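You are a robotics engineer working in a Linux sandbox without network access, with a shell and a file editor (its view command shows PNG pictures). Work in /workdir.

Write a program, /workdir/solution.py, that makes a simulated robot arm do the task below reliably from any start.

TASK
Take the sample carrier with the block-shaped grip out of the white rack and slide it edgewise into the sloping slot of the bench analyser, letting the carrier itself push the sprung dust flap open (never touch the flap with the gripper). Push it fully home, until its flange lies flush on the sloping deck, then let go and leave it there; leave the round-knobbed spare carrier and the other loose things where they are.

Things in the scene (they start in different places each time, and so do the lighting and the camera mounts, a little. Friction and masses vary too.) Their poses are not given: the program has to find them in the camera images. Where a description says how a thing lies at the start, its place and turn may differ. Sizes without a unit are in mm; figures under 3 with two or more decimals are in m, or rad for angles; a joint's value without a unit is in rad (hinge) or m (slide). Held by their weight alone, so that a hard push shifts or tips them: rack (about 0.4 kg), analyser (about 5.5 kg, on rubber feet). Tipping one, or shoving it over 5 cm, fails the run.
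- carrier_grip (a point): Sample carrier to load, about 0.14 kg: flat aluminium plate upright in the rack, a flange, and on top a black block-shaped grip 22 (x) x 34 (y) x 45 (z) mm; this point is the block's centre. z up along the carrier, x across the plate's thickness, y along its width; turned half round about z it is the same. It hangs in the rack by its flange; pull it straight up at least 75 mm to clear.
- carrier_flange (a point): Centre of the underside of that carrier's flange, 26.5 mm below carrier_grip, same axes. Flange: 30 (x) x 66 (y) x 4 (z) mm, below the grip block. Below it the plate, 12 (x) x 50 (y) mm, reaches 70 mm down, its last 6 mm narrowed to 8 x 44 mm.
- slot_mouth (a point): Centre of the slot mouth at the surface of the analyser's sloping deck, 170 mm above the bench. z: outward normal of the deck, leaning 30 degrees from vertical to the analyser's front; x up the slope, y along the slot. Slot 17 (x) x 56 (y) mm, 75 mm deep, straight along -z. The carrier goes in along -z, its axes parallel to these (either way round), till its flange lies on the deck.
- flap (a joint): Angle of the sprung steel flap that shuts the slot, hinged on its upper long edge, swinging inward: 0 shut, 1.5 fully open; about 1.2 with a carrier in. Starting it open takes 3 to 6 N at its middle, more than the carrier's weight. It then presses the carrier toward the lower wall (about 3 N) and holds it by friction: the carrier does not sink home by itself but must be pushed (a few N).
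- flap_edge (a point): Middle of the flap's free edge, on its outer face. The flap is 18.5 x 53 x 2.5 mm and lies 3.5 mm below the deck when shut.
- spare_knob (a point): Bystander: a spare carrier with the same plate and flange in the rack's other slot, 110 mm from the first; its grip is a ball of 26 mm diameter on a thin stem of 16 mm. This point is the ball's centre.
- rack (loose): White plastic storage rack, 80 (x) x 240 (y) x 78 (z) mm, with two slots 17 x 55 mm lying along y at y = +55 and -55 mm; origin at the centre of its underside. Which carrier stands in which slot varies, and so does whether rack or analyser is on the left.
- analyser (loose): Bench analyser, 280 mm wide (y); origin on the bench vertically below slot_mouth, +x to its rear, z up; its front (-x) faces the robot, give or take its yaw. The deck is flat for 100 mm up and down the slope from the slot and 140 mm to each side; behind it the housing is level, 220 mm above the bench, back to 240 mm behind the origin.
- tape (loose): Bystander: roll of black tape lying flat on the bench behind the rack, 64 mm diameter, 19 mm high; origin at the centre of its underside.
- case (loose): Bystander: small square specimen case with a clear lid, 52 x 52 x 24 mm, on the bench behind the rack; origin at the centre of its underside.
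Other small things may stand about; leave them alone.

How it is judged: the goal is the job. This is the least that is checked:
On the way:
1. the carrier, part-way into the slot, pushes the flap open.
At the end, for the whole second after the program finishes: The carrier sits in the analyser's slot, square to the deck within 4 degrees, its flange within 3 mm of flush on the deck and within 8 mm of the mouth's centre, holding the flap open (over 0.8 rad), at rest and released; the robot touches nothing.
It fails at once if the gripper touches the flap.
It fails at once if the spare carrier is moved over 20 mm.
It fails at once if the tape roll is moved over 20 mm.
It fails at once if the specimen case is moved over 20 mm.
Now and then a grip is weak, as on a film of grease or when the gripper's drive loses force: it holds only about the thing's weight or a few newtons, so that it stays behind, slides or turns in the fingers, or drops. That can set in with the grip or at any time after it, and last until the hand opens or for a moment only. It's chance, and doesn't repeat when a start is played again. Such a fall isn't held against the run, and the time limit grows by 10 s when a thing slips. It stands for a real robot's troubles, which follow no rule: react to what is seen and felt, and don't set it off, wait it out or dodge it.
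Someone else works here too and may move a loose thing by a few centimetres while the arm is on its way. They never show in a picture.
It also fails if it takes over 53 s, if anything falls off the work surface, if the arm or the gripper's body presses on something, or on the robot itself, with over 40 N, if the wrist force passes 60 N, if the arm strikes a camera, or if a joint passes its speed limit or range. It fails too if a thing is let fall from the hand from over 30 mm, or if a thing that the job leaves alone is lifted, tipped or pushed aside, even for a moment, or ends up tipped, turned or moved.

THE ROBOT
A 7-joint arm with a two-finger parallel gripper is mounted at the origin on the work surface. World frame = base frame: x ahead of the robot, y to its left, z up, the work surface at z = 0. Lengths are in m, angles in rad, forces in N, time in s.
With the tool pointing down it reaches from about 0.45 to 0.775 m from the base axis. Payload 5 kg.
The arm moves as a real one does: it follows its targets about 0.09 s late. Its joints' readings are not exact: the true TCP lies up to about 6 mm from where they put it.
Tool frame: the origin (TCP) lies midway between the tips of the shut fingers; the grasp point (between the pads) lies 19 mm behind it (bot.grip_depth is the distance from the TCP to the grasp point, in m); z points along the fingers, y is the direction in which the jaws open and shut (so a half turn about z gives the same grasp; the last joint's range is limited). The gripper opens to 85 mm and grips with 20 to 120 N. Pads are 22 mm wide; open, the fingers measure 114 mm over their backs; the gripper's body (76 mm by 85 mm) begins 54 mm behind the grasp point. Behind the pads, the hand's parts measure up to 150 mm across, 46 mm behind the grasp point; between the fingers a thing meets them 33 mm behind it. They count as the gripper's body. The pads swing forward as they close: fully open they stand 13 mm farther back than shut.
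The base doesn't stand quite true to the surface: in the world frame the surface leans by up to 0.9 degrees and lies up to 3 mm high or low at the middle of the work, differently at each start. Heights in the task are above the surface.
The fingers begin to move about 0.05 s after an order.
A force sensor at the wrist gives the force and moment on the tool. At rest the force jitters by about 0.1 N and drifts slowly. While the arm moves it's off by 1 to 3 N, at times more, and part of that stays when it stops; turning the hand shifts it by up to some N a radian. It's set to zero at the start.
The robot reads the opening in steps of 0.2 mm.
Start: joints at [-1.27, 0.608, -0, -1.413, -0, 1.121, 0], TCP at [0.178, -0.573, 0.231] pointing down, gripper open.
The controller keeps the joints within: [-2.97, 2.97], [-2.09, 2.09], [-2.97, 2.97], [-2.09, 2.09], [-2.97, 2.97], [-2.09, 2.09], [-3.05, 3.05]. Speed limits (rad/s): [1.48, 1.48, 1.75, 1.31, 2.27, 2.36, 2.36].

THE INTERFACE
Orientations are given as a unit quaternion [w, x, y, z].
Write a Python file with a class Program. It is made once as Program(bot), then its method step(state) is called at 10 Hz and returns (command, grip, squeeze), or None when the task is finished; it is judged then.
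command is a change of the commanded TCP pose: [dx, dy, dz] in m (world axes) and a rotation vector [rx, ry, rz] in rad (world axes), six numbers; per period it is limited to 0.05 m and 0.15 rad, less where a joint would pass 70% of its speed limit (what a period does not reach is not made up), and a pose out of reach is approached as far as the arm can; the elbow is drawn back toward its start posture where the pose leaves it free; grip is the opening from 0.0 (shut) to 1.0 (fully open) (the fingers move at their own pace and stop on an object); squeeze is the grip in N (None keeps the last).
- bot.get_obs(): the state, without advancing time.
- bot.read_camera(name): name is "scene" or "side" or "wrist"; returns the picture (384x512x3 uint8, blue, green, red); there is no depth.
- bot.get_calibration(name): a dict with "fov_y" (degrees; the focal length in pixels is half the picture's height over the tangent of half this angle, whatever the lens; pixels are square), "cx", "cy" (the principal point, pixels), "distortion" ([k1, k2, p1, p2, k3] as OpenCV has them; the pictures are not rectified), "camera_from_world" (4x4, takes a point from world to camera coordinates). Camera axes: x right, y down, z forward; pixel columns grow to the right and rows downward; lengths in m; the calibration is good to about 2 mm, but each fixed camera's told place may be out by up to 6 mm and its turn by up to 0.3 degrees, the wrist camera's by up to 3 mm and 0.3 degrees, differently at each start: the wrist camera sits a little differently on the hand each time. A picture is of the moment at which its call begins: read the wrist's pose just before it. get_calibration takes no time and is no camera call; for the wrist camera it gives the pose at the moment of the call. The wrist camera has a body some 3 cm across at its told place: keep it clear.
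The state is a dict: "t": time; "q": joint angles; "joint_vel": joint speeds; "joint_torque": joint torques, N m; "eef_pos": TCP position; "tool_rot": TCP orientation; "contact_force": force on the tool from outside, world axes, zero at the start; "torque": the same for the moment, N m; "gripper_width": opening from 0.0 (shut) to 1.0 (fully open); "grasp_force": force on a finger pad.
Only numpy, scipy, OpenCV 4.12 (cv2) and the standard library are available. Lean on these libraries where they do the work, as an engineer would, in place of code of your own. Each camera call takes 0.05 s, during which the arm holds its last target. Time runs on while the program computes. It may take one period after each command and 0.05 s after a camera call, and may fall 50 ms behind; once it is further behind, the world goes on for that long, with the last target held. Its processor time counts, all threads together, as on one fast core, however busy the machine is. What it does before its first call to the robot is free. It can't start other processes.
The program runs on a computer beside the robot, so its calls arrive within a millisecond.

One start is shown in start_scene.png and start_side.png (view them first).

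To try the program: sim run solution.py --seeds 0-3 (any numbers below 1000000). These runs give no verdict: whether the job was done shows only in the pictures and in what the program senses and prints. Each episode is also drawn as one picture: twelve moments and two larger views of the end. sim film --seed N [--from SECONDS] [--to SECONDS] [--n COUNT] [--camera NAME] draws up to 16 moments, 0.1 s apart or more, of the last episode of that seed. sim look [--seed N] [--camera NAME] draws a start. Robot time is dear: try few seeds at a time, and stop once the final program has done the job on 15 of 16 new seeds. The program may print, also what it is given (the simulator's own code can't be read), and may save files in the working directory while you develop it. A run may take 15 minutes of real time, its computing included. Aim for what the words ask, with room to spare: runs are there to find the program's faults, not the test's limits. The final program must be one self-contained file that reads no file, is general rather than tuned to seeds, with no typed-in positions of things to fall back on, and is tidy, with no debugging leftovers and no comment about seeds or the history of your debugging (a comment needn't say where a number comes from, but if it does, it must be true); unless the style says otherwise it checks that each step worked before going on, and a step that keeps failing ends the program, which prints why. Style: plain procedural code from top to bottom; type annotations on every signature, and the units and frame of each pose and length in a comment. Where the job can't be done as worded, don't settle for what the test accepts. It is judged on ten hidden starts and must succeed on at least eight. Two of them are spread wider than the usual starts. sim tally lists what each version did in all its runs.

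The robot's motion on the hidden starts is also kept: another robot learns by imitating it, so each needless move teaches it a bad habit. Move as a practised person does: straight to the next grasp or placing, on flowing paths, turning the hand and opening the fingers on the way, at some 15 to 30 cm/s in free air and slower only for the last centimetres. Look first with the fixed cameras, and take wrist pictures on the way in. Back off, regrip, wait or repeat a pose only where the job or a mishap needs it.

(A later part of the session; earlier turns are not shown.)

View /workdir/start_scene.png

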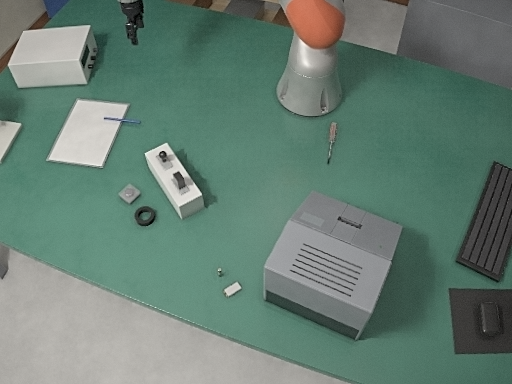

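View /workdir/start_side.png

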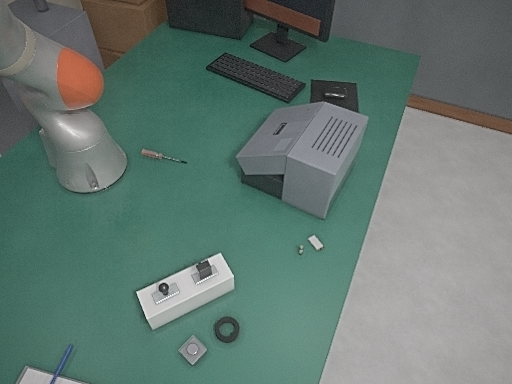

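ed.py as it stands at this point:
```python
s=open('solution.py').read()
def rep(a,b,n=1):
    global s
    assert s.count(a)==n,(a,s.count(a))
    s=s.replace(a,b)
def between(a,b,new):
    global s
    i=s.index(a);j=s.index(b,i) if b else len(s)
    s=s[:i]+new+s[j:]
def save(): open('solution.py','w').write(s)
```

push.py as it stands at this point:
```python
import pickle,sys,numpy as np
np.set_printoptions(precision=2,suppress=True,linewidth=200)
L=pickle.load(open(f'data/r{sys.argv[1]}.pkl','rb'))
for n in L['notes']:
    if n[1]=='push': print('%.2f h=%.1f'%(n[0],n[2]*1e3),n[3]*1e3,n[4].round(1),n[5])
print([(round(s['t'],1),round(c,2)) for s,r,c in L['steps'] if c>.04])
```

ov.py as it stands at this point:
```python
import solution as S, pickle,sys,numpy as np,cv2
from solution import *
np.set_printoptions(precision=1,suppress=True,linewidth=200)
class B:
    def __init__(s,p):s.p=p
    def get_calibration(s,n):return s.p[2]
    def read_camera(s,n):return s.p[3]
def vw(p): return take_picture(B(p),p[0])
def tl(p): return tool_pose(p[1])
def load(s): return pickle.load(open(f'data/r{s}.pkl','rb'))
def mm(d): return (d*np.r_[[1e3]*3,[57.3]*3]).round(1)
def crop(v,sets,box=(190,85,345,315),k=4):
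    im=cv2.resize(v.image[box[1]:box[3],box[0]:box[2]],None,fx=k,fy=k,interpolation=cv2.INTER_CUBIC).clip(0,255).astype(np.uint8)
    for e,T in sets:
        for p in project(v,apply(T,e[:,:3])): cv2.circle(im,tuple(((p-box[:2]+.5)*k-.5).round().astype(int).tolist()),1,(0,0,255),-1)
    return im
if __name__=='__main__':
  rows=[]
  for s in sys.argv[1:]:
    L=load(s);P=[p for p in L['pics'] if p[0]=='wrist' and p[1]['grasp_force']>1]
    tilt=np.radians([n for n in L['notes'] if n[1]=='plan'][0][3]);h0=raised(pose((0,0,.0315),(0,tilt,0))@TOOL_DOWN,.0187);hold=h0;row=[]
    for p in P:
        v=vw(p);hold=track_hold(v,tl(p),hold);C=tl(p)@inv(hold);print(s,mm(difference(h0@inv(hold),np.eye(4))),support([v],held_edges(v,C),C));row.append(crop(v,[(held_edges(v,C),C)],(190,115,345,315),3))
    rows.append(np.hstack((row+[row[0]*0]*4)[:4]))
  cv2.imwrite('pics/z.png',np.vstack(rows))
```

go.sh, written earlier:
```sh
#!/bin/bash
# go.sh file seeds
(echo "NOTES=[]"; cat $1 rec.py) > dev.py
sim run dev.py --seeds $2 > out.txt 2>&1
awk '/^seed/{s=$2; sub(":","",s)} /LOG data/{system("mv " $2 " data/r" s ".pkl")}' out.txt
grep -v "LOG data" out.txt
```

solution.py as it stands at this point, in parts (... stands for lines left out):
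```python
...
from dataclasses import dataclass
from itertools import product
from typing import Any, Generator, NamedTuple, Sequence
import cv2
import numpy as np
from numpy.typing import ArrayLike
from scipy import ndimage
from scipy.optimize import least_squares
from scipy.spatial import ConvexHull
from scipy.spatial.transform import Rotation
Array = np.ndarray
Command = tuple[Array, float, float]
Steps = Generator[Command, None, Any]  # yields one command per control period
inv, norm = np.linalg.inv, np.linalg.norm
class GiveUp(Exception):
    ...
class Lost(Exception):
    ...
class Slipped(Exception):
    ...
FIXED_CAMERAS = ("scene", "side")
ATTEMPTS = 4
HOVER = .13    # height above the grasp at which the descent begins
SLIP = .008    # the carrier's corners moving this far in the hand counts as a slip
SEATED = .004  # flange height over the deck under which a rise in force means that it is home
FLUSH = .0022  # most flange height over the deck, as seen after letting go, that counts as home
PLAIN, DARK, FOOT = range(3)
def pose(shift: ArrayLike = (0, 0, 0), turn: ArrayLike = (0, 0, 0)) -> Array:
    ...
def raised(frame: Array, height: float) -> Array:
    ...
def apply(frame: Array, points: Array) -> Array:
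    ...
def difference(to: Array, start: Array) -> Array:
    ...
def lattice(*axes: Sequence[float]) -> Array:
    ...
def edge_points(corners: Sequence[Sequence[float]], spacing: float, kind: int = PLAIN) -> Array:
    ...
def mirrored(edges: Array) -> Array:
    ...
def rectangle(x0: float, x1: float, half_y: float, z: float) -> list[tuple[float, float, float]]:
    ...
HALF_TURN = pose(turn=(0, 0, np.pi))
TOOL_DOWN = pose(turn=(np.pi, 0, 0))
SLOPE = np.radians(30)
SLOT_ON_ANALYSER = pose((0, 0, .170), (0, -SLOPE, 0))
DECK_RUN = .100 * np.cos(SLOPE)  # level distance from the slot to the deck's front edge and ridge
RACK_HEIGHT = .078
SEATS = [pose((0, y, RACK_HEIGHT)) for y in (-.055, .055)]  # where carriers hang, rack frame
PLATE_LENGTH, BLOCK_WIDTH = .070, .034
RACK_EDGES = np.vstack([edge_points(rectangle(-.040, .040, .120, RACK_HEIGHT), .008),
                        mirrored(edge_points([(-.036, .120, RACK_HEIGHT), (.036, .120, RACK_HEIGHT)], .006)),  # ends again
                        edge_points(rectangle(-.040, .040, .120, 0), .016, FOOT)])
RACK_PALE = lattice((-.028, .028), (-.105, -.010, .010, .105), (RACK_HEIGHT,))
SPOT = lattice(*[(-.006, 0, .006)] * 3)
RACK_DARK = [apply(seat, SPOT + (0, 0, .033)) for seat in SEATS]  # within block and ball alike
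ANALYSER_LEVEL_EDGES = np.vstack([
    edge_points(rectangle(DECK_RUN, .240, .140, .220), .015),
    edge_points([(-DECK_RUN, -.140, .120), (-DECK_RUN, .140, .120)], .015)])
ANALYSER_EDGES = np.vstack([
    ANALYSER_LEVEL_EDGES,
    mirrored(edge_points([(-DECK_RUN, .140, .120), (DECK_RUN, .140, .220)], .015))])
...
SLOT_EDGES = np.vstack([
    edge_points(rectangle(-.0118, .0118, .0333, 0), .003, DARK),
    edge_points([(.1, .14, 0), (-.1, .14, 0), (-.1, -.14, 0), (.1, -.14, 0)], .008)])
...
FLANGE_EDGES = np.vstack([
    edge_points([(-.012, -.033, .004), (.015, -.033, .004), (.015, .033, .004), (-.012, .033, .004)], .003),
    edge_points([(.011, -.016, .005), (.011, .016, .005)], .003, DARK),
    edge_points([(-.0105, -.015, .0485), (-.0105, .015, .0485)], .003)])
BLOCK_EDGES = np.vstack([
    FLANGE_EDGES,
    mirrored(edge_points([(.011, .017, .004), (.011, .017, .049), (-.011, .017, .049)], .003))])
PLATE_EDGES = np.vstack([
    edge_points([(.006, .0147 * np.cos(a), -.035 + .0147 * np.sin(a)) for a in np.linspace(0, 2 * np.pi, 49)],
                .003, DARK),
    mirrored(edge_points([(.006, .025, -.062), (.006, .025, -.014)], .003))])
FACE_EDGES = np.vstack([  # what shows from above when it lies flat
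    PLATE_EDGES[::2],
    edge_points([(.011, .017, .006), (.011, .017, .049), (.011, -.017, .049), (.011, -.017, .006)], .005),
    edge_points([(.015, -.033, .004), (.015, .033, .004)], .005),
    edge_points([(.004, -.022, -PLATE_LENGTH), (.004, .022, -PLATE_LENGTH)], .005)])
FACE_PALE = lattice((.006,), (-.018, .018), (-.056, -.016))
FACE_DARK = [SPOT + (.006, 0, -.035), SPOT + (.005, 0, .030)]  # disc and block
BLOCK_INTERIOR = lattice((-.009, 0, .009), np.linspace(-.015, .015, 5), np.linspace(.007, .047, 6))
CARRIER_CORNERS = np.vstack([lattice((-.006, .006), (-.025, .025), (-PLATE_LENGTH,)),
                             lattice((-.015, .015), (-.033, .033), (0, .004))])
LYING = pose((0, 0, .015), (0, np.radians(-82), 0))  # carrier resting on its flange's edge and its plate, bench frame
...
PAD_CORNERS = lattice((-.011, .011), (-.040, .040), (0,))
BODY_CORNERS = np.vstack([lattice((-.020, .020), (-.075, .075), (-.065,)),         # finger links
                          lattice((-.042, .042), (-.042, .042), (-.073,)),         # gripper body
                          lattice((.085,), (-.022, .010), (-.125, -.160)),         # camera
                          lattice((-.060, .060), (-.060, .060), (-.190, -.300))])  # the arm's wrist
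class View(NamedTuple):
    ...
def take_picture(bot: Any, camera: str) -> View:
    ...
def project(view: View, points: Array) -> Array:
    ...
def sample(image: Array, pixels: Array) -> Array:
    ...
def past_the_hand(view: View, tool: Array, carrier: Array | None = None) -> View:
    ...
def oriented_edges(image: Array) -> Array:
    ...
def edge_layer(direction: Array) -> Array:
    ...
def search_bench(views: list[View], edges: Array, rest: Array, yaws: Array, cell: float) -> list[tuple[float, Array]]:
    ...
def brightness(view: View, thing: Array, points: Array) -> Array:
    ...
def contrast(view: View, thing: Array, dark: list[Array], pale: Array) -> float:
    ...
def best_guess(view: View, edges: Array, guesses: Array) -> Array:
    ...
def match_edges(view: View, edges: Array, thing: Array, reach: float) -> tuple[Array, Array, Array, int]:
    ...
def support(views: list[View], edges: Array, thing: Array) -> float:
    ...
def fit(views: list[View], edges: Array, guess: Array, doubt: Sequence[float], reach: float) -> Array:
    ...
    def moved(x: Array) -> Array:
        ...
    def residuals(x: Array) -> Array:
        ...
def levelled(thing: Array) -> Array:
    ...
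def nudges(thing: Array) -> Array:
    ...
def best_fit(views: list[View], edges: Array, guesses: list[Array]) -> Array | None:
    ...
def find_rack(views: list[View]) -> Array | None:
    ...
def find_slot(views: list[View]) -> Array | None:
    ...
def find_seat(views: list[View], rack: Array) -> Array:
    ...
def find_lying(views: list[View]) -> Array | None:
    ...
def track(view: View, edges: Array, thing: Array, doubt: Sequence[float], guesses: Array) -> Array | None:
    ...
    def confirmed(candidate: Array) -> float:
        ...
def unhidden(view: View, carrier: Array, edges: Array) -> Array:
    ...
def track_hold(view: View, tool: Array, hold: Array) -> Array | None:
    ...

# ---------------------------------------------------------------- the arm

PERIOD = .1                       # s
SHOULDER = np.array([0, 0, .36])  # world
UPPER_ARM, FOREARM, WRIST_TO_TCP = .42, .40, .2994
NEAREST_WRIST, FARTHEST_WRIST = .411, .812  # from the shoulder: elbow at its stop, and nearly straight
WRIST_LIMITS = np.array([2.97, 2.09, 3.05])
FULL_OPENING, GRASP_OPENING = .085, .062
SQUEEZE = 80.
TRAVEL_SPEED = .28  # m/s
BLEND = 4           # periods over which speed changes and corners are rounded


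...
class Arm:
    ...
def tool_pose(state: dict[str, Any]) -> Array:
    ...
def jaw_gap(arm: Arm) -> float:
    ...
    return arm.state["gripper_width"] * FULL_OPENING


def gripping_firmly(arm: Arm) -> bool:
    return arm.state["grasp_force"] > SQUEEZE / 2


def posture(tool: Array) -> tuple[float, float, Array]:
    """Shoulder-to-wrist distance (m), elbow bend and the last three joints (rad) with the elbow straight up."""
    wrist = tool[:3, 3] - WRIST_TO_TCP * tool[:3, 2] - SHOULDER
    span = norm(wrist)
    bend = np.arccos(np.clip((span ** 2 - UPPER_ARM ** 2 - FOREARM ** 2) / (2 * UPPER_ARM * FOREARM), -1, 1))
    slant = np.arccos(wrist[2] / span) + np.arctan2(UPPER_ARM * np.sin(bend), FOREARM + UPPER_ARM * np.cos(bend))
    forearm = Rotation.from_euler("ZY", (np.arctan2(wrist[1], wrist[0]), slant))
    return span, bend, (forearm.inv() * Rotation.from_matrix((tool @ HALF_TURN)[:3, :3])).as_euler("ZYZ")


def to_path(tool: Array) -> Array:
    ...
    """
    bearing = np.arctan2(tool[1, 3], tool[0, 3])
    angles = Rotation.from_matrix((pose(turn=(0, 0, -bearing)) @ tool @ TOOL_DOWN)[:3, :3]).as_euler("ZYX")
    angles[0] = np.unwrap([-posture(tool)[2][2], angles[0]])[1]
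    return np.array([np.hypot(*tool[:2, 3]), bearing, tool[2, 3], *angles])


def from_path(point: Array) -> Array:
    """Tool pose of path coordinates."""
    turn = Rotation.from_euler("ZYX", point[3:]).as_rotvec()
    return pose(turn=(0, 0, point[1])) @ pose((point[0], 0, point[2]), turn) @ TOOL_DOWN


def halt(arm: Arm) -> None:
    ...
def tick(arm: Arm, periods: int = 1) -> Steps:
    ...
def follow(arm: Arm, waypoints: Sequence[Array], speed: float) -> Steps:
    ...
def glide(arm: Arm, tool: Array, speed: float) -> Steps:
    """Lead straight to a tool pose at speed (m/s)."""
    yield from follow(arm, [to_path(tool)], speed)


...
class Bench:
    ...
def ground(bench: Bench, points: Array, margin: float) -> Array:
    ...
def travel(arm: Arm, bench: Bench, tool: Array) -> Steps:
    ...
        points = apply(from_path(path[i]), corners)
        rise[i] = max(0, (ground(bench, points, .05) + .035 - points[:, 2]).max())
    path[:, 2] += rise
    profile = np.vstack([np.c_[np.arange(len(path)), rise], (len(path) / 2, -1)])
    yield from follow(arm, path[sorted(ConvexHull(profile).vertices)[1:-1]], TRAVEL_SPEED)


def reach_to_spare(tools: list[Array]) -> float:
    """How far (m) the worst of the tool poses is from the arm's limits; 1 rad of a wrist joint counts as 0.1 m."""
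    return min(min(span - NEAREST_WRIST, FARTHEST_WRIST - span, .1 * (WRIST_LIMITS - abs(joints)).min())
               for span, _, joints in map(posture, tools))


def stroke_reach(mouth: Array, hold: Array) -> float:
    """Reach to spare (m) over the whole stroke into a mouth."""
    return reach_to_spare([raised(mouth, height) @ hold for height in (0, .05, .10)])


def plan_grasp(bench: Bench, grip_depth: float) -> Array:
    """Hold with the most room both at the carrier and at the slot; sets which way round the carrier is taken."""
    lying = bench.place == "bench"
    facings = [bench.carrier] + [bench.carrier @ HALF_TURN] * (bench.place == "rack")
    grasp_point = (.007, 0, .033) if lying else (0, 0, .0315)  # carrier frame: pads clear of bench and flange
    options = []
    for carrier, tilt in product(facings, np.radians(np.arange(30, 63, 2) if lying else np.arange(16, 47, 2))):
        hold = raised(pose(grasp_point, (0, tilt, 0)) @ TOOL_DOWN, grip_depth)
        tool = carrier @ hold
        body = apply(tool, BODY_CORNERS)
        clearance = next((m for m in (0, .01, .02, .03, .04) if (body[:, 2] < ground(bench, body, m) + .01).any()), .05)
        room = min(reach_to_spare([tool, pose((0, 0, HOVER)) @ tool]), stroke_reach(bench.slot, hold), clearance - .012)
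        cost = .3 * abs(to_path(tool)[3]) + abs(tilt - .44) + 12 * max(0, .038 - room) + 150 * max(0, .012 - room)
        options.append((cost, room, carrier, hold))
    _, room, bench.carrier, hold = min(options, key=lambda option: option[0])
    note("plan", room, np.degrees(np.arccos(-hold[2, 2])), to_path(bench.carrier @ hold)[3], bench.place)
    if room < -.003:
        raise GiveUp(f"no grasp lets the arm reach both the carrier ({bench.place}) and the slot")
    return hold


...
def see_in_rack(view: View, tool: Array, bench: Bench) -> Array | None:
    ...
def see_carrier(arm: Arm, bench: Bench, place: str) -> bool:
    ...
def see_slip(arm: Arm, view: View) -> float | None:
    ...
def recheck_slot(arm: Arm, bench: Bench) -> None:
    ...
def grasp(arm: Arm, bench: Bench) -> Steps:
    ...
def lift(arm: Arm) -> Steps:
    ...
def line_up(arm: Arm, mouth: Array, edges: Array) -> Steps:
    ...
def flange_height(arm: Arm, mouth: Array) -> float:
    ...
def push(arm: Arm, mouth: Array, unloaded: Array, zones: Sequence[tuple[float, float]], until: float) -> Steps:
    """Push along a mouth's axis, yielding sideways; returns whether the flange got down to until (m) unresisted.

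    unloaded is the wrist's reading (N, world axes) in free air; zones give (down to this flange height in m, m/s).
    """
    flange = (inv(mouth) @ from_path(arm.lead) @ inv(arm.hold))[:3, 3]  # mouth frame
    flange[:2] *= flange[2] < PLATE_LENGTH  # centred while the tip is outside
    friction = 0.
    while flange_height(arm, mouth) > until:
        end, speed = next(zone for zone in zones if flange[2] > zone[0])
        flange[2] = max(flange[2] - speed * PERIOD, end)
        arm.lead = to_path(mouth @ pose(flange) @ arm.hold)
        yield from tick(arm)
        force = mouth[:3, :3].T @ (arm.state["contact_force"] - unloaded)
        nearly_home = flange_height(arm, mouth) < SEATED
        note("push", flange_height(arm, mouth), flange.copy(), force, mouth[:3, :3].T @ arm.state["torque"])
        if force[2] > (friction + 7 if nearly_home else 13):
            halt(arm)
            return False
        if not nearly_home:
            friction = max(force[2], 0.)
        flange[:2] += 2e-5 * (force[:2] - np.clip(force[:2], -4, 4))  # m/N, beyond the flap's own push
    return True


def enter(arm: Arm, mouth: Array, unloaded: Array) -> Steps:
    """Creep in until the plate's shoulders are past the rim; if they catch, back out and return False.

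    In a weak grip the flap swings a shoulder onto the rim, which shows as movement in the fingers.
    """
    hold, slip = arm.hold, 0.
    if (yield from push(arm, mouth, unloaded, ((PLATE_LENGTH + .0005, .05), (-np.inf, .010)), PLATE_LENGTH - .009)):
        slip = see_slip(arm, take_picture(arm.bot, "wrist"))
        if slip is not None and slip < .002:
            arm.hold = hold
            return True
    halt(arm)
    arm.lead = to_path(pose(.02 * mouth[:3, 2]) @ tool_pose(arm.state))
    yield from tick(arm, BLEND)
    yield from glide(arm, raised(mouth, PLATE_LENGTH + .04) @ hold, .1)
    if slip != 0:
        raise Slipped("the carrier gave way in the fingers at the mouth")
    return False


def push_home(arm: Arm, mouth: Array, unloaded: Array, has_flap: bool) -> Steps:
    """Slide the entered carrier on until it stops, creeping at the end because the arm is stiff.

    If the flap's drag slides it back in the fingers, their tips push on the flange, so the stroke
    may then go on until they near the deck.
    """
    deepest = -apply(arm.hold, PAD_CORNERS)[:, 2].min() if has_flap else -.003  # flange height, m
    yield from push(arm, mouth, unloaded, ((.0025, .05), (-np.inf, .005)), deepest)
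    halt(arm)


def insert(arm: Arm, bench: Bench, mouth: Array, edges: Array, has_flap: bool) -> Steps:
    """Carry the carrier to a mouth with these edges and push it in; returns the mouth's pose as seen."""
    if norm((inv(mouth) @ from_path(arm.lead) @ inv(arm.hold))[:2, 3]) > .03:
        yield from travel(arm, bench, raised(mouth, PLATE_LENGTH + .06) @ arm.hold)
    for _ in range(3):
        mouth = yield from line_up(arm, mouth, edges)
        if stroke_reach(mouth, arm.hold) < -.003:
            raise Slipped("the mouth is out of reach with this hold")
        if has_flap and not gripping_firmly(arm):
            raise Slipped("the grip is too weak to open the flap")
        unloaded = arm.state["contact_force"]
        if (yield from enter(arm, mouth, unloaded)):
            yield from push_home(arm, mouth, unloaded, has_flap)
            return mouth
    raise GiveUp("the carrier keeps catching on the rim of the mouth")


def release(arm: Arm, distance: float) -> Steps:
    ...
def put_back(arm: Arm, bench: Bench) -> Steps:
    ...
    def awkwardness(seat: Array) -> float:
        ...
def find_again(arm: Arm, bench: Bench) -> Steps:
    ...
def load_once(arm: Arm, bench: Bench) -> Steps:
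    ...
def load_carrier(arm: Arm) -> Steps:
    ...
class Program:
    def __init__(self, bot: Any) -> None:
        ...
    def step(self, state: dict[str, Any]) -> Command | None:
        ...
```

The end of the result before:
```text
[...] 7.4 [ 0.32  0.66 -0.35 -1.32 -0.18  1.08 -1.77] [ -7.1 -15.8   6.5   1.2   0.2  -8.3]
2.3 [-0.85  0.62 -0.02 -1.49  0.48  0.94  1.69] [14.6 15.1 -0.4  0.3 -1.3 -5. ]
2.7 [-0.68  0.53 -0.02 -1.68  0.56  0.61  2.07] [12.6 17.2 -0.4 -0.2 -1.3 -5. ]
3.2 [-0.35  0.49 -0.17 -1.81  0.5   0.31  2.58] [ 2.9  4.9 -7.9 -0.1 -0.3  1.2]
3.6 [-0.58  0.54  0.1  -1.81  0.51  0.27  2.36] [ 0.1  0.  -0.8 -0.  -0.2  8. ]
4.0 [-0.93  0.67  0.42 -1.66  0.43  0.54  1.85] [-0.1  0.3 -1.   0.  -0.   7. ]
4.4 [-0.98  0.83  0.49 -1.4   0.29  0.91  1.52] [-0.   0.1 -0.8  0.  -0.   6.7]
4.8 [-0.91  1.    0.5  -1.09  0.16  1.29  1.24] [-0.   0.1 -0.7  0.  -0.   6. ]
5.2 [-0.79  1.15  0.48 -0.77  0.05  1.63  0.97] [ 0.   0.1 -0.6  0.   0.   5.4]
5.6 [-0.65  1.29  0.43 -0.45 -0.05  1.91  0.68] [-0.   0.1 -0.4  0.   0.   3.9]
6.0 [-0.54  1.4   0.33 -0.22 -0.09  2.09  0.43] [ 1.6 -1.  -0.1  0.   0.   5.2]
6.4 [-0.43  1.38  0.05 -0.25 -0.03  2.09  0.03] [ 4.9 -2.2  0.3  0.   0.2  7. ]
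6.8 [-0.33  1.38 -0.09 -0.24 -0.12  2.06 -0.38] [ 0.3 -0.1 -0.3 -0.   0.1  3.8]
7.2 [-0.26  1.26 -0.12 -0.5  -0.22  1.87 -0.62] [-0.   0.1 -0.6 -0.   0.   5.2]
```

```bash
cd /workdir; sim film --seed 125 --from 7.9 --to 9.2 --n 12 --camera wrist
```

View /workdir/pics/part_0_125.png

```text
picture: /workdir/pics/part_1_125.png
```

```text
The path /workdir/pics/part_0_125.png does not exist. Please provide a valid path.
```

View /workdir/pics/part_1_125.png

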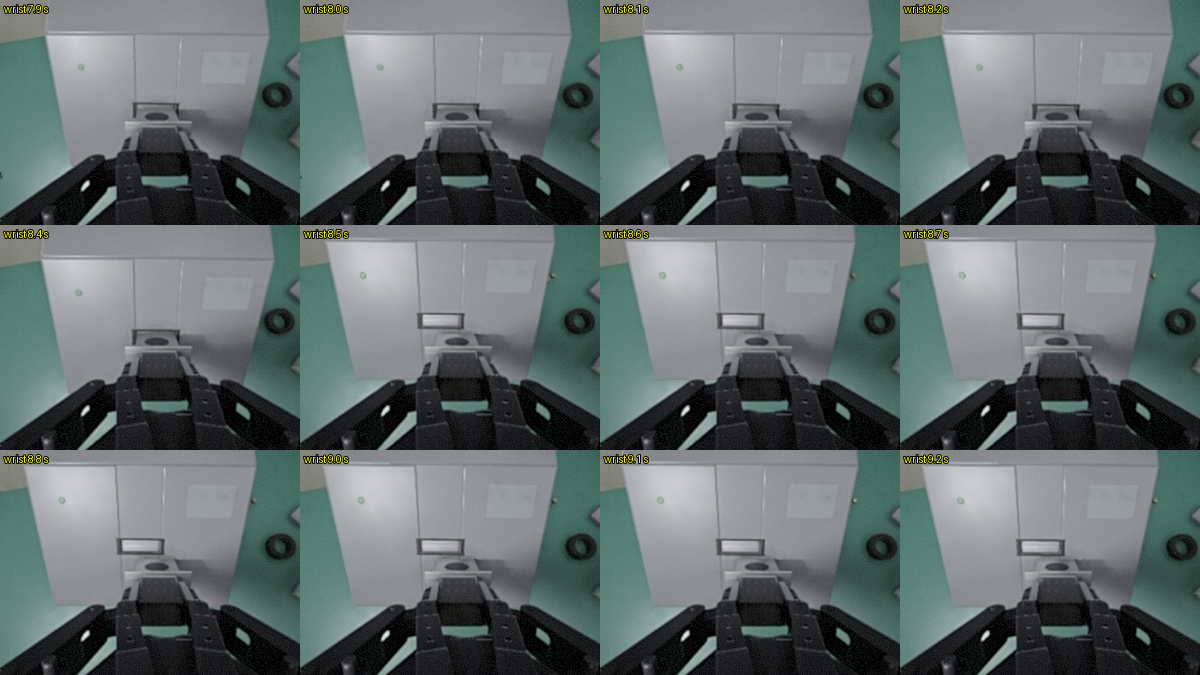

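```bash
cd /workdir; python3 - <<'E'
from ed import *
between("def enter(","def push_home",'''def enter(arm: Arm, mouth: Array, edges: Array, unloaded: Array) -> Steps:
    """Creep in until the plate's shoulders are past the rim; backs out and returns False if they are not.

    They may catch on the rim, or the mouth may have been moved at the last moment. In a weak grip
    the flap swings a shoulder onto the rim, which shows as movement in the fingers.
    """
    hold, gave_way = arm.hold, False
    if (yield from push(arm, mouth, unloaded, ((PLATE_LENGTH + .0005, .05), (-np.inf, .009)), PLATE_LENGTH - .009)):
        view, tool = take_picture(arm.bot, "wrist"), tool_pose(arm.state)
        slip = see_slip(arm, view)
        gave_way = slip is None or slip > .002
        outline = edges[edges[:, 6] != DARK]
        note("outline", support([past_the_hand(view, tool, tool @ inv(hold))], outline, mouth))
        if not gave_way and support([past_the_hand(view, tool, tool @ inv(hold))], outline, mouth) > .55:
            arm.hold = hold
            return True
    halt(arm)
    lead_to(arm, pose(.02 * mouth[:3, 2]) @ tool_pose(arm.state))
    yield from tick(arm, BLEND)
    yield from glide(arm, raised(mouth, PLATE_LENGTH + .04) @ hold, .1)
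    if gave_way:
        raise Slipped("the carrier gave way in the fingers at the mouth")
    return False


''')
rep("enter(arm, mouth, unloaded)","enter(arm, mouth, edges, unloaded)")
rep("else 13)","else 11)")
rep("arm.lead = to_path(mouth @ pose(flange) @ arm.hold)","lead_to(arm, mouth @ pose(flange) @ arm.hold)")
between("def posture(","def from_path",'''def posture(tool: Array) -> tuple[float, float, float]:
    """Shoulder-to-wrist distance (m) and the elbow's and wrist's bends (rad) at a tool pose, elbow up."""
    wrist = tool[:3, 3] - WRIST_TO_TCP * tool[:3, 2] - SHOULDER
    span, bearing = norm(wrist), np.arctan2(wrist[1], wrist[0])
    bend = np.arccos(np.clip((span ** 2 - UPPER_ARM ** 2 - FOREARM ** 2) / (2 * UPPER_ARM * FOREARM), -1, 1))
    slant = np.arccos(wrist[2] / span) + np.arctan2(UPPER_ARM * np.sin(bend), FOREARM + UPPER_ARM * np.cos(bend))
    forearm = Rotation.from_euler("ZY", (bearing, slant)).apply((0, 0, 1))
    return span, bend, np.arccos(np.clip(forearm @ tool[:3, 2], -1, 1))


def to_path(tool: Array, near: float = 0.) -> Array:
    """Path coordinates of a tool pose: radius (m), bearing, height (m), twist from the bearing, pitch, roll (rad).

    The twist is taken within half a turn of near. Straight lines in these coordinates swing round
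    the base, and with near at zero they keep the last joint within its range.
    """
    bearing = np.arctan2(tool[1, 3], tool[0, 3])
    angles = Rotation.from_matrix((pose(turn=(0, 0, -bearing)) @ tool @ TOOL_DOWN)[:3, :3]).as_euler("ZYX")
    angles[0] = np.unwrap([near, angles[0]])[1]
    return np.array([np.hypot(*tool[:2, 3]), bearing, tool[2, 3], *angles])


''')
between("def halt(","def tick",'''def lead_to(arm: Arm, tool: Array) -> None:
    """Put the lead at a nearby tool pose."""
    arm.lead = to_path(tool, arm.lead[3])


def halt(arm: Arm) -> None:
    """Drop the rest of the path and stay where the tool is now."""
    lead_to(arm, tool_pose(arm.state))
    arm.trail[:] = arm.lead


''')
rep('''"""Lead straight to a tool pose at speed (m/s)."""
    yield from follow(arm, [to_path(tool)], speed)''','''"""Lead straight to a nearby tool pose at speed (m/s)."""
    yield from follow(arm, [to_path(tool, arm.lead[3])], speed)''')
between("def reach_to_spare","def stroke_reach",'''def reach_to_spare(tools: list[Array]) -> float:
    """How far (m) the worst of the tool poses is from the arm's limits; 1 rad of wrist bend counts as 0.1 m."""
    return min(min(span - NEAREST_WRIST, FARTHEST_WRIST - span, .1 * (MOST_WRIST_BEND - wrist_bend))
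               for span, _, wrist_bend in map(posture, tools))


''')
rep("WRIST_LIMITS = np.array([2.97, 2.09, 3.05])","MOST_WRIST_BEND = 2.09")
rep("np.radians(np.arange(30, 63, 2) if lying else np.arange(16, 47, 2))","np.radians(np.arange(30, 63, 2) if lying else np.arange(4, 51, 2))")
rep("        cost = .3 * abs(to_path(tool)[3]) + abs(tilt - .44) + 12 * max(0, .038 - room) + 150 * max(0, .012 - room)\n",
"""        cramped = 12 * max(0, .038 - room) + 150 * max(0, .012 - room)
        cost = cramped + abs(tilt - .44) + 2 * max(0, .28 - tilt) + .3 * abs(to_path(tool)[3])  # little tilt hides the slot
""")
save()
E
F='grep -vE recheck|drawn|see.rack|1.run|see.slot'
mk(){ cp solution.py d5.py; cat >> d5.py <<E
def plan_grasp(b,g):
    if $2: b.carrier=b.carrier@HALF_TURN
    h=raised(pose((0,0,.0315),(0,np.radians($1),0))@TOOL_DOWN,g);note('plan',reach_to_spare([b.carrier@h]),stroke_reach(b.slot,h),posture(b.carrier@h)[2]);return h
E
}
mk 4 0; ./go.sh d5.py 125 | $F;  mk 34 1; ./go.sh d5.py 120 | $F; mk 48 0; ./go.sh d5.py 114 | $F; python3 - <<'E'
from ov import *
np.set_printoptions(precision=2)
for s,r,c in load(120)['steps'][20:70:4]: print('%.1f'%s['t'],s['q'],None if r is None else mm(r[0]))
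E
```

```text
seed 125: ran (16.82 s, 0.27 s of it while the program computed)
  peaks (forces smoothed over 0.04 s; joint_speed as a share of its limit): {'wrist_N': 19.4, 'joint_speed': 0.6}; upsets: ['analyser was moved 32 mm at 8.5 s']
  printed:
    0.00 plan 0.103 0.1322 1.0596
    4.77 hold [ 0.5 -2.   0.4 -0.2 -0.5 -0.1]
    6.92 hold [-0.7 -0.  -0.8 -0.  -0.4 -0.1]
    6.92 mouth [ 2.7 -0.7  0.7  0.1 -0.1 -0.7]
    7.27 hold [-0.1 -0.  -0.2  0.  -0.  -0. ]
    7.27 mouth [-0.2 -0.5 -0.4  0.1  0.3  0.1]
    7.52 hold [ 0.2  0.   0.2 -0.   0.1 -0. ]
    7.52 mouth [ 0.1 -0.   0.3  0.1  0.1  0. ]
    8.97 hold [ 0.   0.1 -0.  -0.  -0.  -0.1]
    8.97 outline 0.0882
    9.62 hold [-0.  -0.   0.   0.   0.1 -0. ]
    9.62 mouth [ 20.6  21.8 -11.5  -0.1  -0.   -0. ]
    10.32 hold [ 0.1  0.   0.   0.   0.  -0. ]
    10.32 mouth [-0.3  0.1 -0.2  0.   0.  -0.1]
    10.57 hold [-0.  -0.  -0.1  0.1 -0.1 -0. ]
    10.57 mouth [ 0.2 -0.   0.2  0.   0.   0.1]
    10.92 hold [ 0.1 -0.   0.2  0.   0.1 -0. ]
    10.92 mouth [ 0.   0.1  0.1 -0.  -0.   0.1]
    12.37 hold [ 0.   0.   0.2  0.   0.2 -0. ]
    12.37 outline 0.8529
    15.32 final [-2.8  0.  -1.7  0.2 -1.3 -0.1]
    The carrier is home.
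seed 120: ran (14.32 s, 0.23 s of it while the program computed)
  peaks (forces smoothed over 0.04 s; joint_speed as a share of its limit): {'wrist_N': 12.59, 'joint_speed': 0.67}
  printed:
    0.00 plan 0.0834 0.069 0.0203
    5.28 hold [-0.4  0.7  2.1 -0.1 -0.4 -0.1]
    8.03 hold [-0.7  0.  -0.2  0.1 -0.3  0.1]
    8.03 mouth [ 1.5  2.9 -0.  -0.3 -0.   0.7]
    8.38 hold [-0.1 -0.1  0.   0.1 -0.1  0. ]
    8.38 mouth [ 1.2 -0.8 -0.7 -0.6 -0.1 -0.7]
    8.72 hold [0.1 0.  0.  0.1 0.1 0.1]
    8.72 mouth [ 0.4 -0.1  0.4 -0.1  0.2 -0.2]
    10.18 hold [-0.1 -0.  -0.  -0.1 -0.1  0. ]
    10.18 outline 0.5833
    12.82 final [-1.7 -0.   1.   0.3 -0.2 -0.4]
    The carrier is home.
seed 114: ran (14.57 s, 0.57 s of it while the program computed)
  peaks (forces smoothed over 0.04 s; joint_speed as a share of its limit): {'wrist_N': 8.0, 'joint_speed': 0.61}
  printed:
    0.00 plan 0.0191 0.0756 1.899
    5.88 hold [-1.6 -1.2 -0.1 -0.1 -1.3 -0. ]
    7.63 hold [-0.6  0.1 -0.2 -0.1 -0.5 -0. ]
    7.63 mouth [-1.  -7.3  0.7 -0.5 -0.6 -0.2]
    8.10 hold [-0.3 -0.  -0.2 -0.  -0.2 -0. ]
    8.10 mouth [ 0.   0.2 -0.4 -0.  -0.1  0.1]
    8.54 hold [-1.1  0.1 -0.6  0.  -0.5 -0. ]
    8.54 mouth [ 0.1  0.  -0.  -0.1  0.  -0. ]
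    10.05 hold [ 0.1 -0.1  0.1 -0.1  0.  -0. ]
    10.05 outline 1.0
    13.07 final [-3.7  0.3 -0.3  0.  -0.2  0.5]
    The carrier is home.
2.3 [-0.85  0.62 -0.02 -1.49  0.48  0.94  1.69] [14.6 15.1 -0.4  0.3 -1.3 -5. ]
2.7 [-0.68  0.53 -0.02 -1.68  0.56  0.61  2.07] [12.6 17.2 -0.4 -0.2 -1.3 -5. ]
3.2 [-0.34  0.5  -0.17 -1.81  0.5   0.3   2.59] [  2.9   5.6 -13.4  -0.1  -0.4  -1.5]
3.6 [-0.32  0.59 -0.12 -1.85  0.48  0.12  2.7 ] [  0.1   0.7 -13.   -0.   -0.    0.1]
4.1 [-0.41  0.68 -0.01 -1.86  0.42  0.01  2.73] [-0.1 -0.2 -6.1 -0.   0.  -0.1]
4.5 [-0.42  0.72  0.01 -1.86  0.36 -0.03  2.78] [0. 0. 0. 0. 0. 0.]
5.0 [-0.41  0.69 -0.01 -1.86  0.33 -0.    2.82] [ 0.  0. 15.  0.  0.  0.]
5.4 [-0.34  0.57 -0.09 -1.85  0.31  0.12  2.86] [-0.7  4.5 16.6  0.1  0.3  2. ]
5.8 [-0.53  0.45  0.11 -1.83  0.28  0.34  2.64] [-4.3 17.5 11.1  0.   1.2  8.2]
6.2 [-0.76  0.42  0.39 -1.74  0.29  0.69  2.13] [-6.3 16.2  6.7 -0.6  1.   8.3]
6.6 [-0.76  0.44  0.49 -1.62  0.21  1.02  1.75] [-8.  14.6  6.2 -1.1  0.5  8.3]
7.0 [-0.67  0.45  0.56 -1.56  0.09  1.24  1.41] [-9.4 12.8 -2.2 -1.2 -0.2  8.3]
7.4 [-0.56  0.42  0.6  -1.61 -0.03  1.3   1.04] [-10.5  10.8  -2.2  -0.9  -0.8   8.3]
```

```bash
cd /workdir; cat > t5.py <<'E'
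from ov import *
rows=[]
for s in sys.argv[1:]:
    L=load(s);V=[vw(p) for p in L['pics'][:2]];sl=find_slot(V);row=[]
    P=[p for p in L['pics'] if p[0]=='wrist' and p[1]['grasp_force']>1]
    hold=raised(pose((0,0,.0315),(0,np.radians({'120':34,'114':48}.get(s,26)),0))@TOOL_DOWN,.0187)
    for p in P[-4:-1:2]+P[-1:]:
        v=vw(p);T=tl(p);hold=track_hold(v,T,hold);h=past_the_hand(v,T,T@inv(hold))
        if p is not P[-1]: sl=track(h,SLOT_EDGES,sl,(.02,.02,.02,.008,.008,.05),nudges(sl))
        C=T@inv(hold);e=unhidden(v,C,np.vstack([FLANGE_EDGES,PLATE_EDGES]))
        print(support([h],SLOT_EDGES[SLOT_EDGES[:,6]==0],sl),support([h],SLOT_EDGES[SLOT_EDGES[:,6]==1],sl),support([v],e,C),support([v],e[e[:,6]==1],C))
        row.append(crop(v,[(SLOT_EDGES,sl),(e,C)],(20,0,500,330),1.4))
    rows.append(np.hstack(row))
cv2.imwrite('pics/z.png',np.vstack(rows))
E
python3 t5.py 120 114
```

View /workdir/pics/z.png

```text
0.8275862068965517 0.875 0.8865248226950354 0.8305084745762712
0.8983050847457628 1.0 0.9290780141843972 1.0
0.6111111111111112 0.4583333333333333 0.8581560283687943 1.0
1.0 1.0 0.7588652482269503 0.711864406779661
1.0 1.0 0.8226950354609929 0.6949152542372882
1.0 0.6666666666666666 0.8226950354609929 0.6949152542372882
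```

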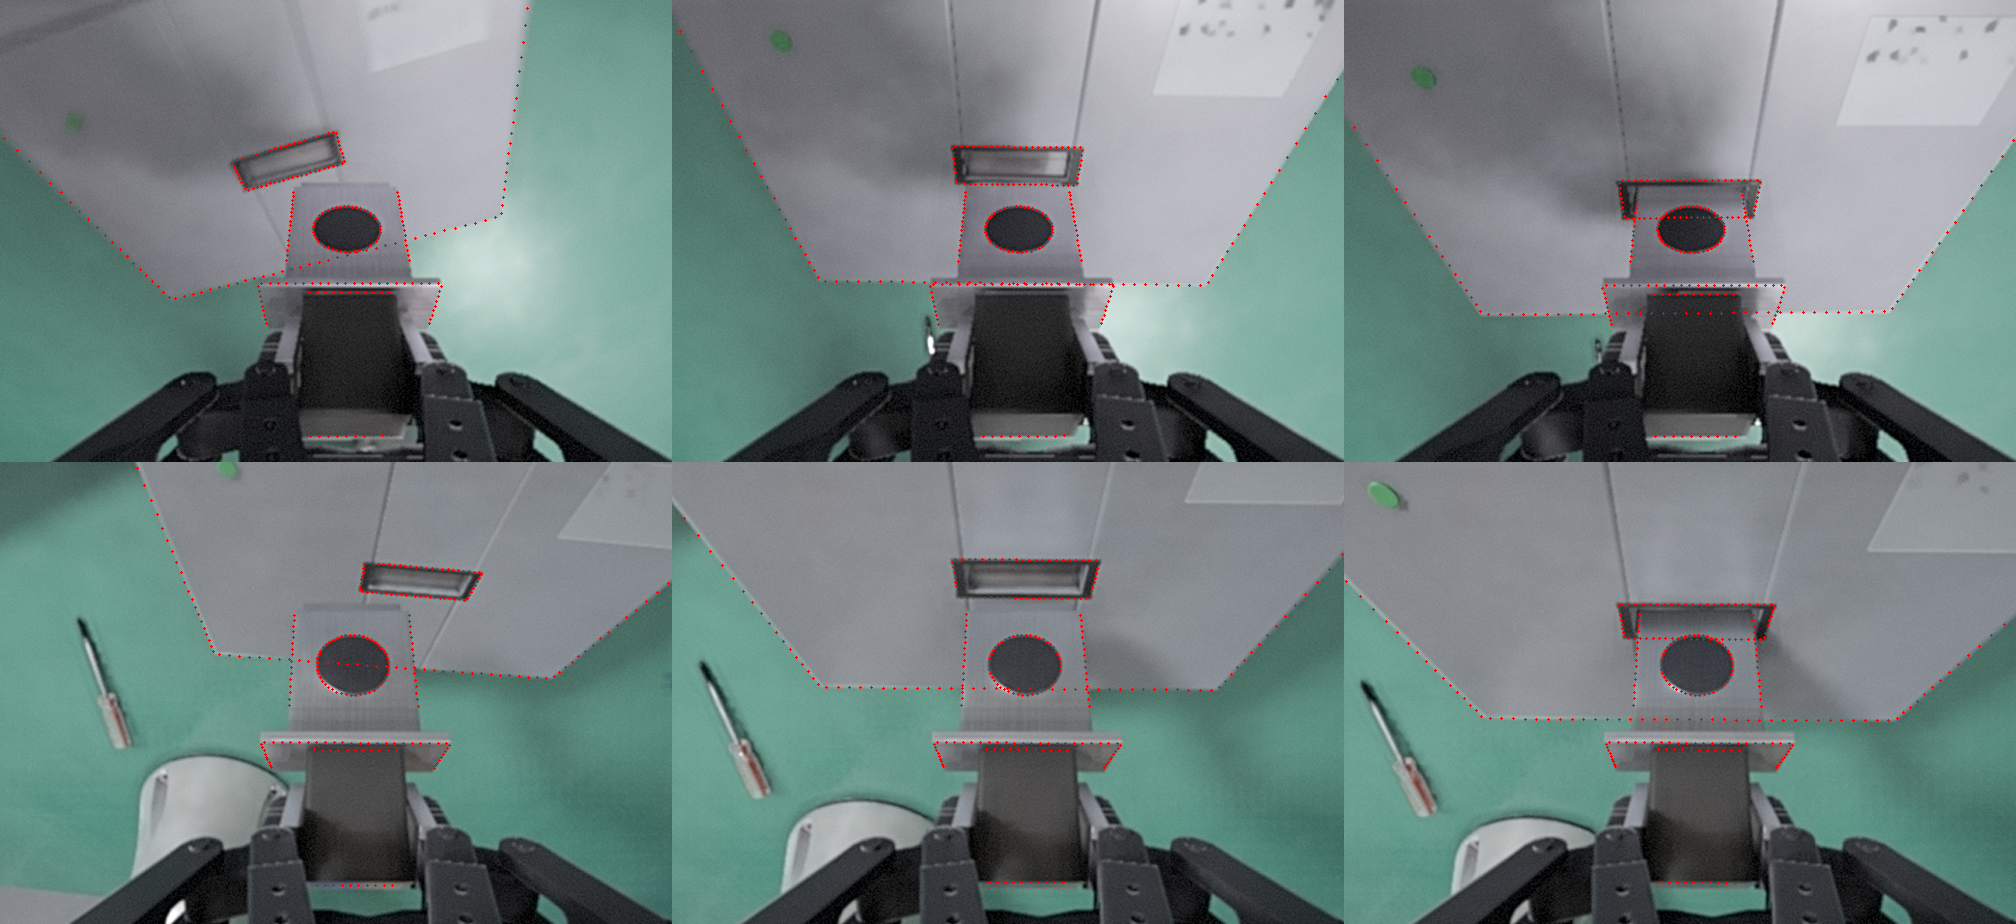

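```bash
cd /workdir; cat > t6.py <<'E'
from ov import *
np.set_printoptions(precision=2)
G={'fside':FLANGE_EDGES[np.r_[0:9,31:40]],'ffront':FLANGE_EDGES[9:31],'bbot':FLANGE_EDGES[40:51],'btop':FLANGE_EDGES[51:],'dnear':PLATE_EDGES[7:17],'dfar':PLATE_EDGES[31:41],'dside':PLATE_EDGES[np.r_[0:4,20:28,44:48]],'pside':PLATE_EDGES[48:]}
print(list(G))
for s,tilt in((125,4),(9,16),(7,20),(8,24),(0,26),(2,26),(27,26),(120,34),(123,34),(114,48)):
    L=load(s);P=[p for p in L['pics'] if p[0]=='wrist' and p[1]['grasp_force']>30][:3]
    hold=raised(pose((0,0,.0315),(0,np.radians(tilt),0))@TOOL_DOWN,.0187);h0=hold;R=[]
    for p in P:
        v=vw(p);T=tl(p);hold=track_hold(v,T,hold);C=T@inv(hold);r=[]
        for k,e in G.items():
            pts,n,m,_=match_edges(v,e,C,3);r.append(np.median(((m-project(v,apply(C,pts)))*n).sum(1)) if len(pts) else np.nan)
        R.append(r)
    print(s,tilt,np.nanmedian(R,0),mm(difference(h0@inv(hold),np.eye(4))))
E
python3 t6.py 2>/dev/null
```

```text
['fside', 'ffront', 'bbot', 'btop', 'dnear', 'dfar', 'dside', 'pside']
125 4 [ 0.    0.    0.    0.   -0.87  0.   -0.25  0.  ] [-0.3 -2.1 -0.7 -0.2 -1.  -0.3]
9 16 [-0.25  0.    0.    0.   -0.5  -0.25  0.    0.  ] [-0.5 -2.2  0.3 -0.2 -0.3 -0.1]
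7 20 [ 0.   -0.25  0.25  0.   -1.25 -0.25 -0.25  0.25] [ 0.3  0.3  0.1  0.4 -0.9  0.3]
8 24 [ 0.25 -0.25 -0.25  0.   -0.5  -0.25  0.    0.  ] [-0.9 -0.  -0.7 -0.1 -0.2 -0. ]
0 26 [ 0.    0.    0.    0.   -0.5  -0.25  0.    0.25] [ 0.2 -1.5 -0.4  0.  -0.5  0. ]
2 26 [ 0.   -0.25  0.25  0.   -0.5  -0.25  0.12  0.  ] [-0.2 -1.2  0.4 -0.  -0.8  0. ]
27 26 [ 0.25 -0.25  0.75  0.   -1.62 -0.25  0.25 -0.5 ] [-1.1 -2.4 -0.4 -0.1 -1.3  0.2]
120 34 [ 0.   -0.75  0.    0.   -0.5  -0.25  0.    0.  ] [-1.2  0.7  1.9  0.2 -0.9  0.1]
123 34 [-0.25 -0.25  0.75 -0.12 -1.12 -0.25  0.    0.12] [-1.8 -0.6 -0.5 -0.  -1.2 -0.1]
114 48 [ 0.12 -0.12  3.75  2.25 -1.12 -0.25  0.25  0.25] [-2.5 -1.1 -0.6 -0.3 -2.1 -0.1]
```

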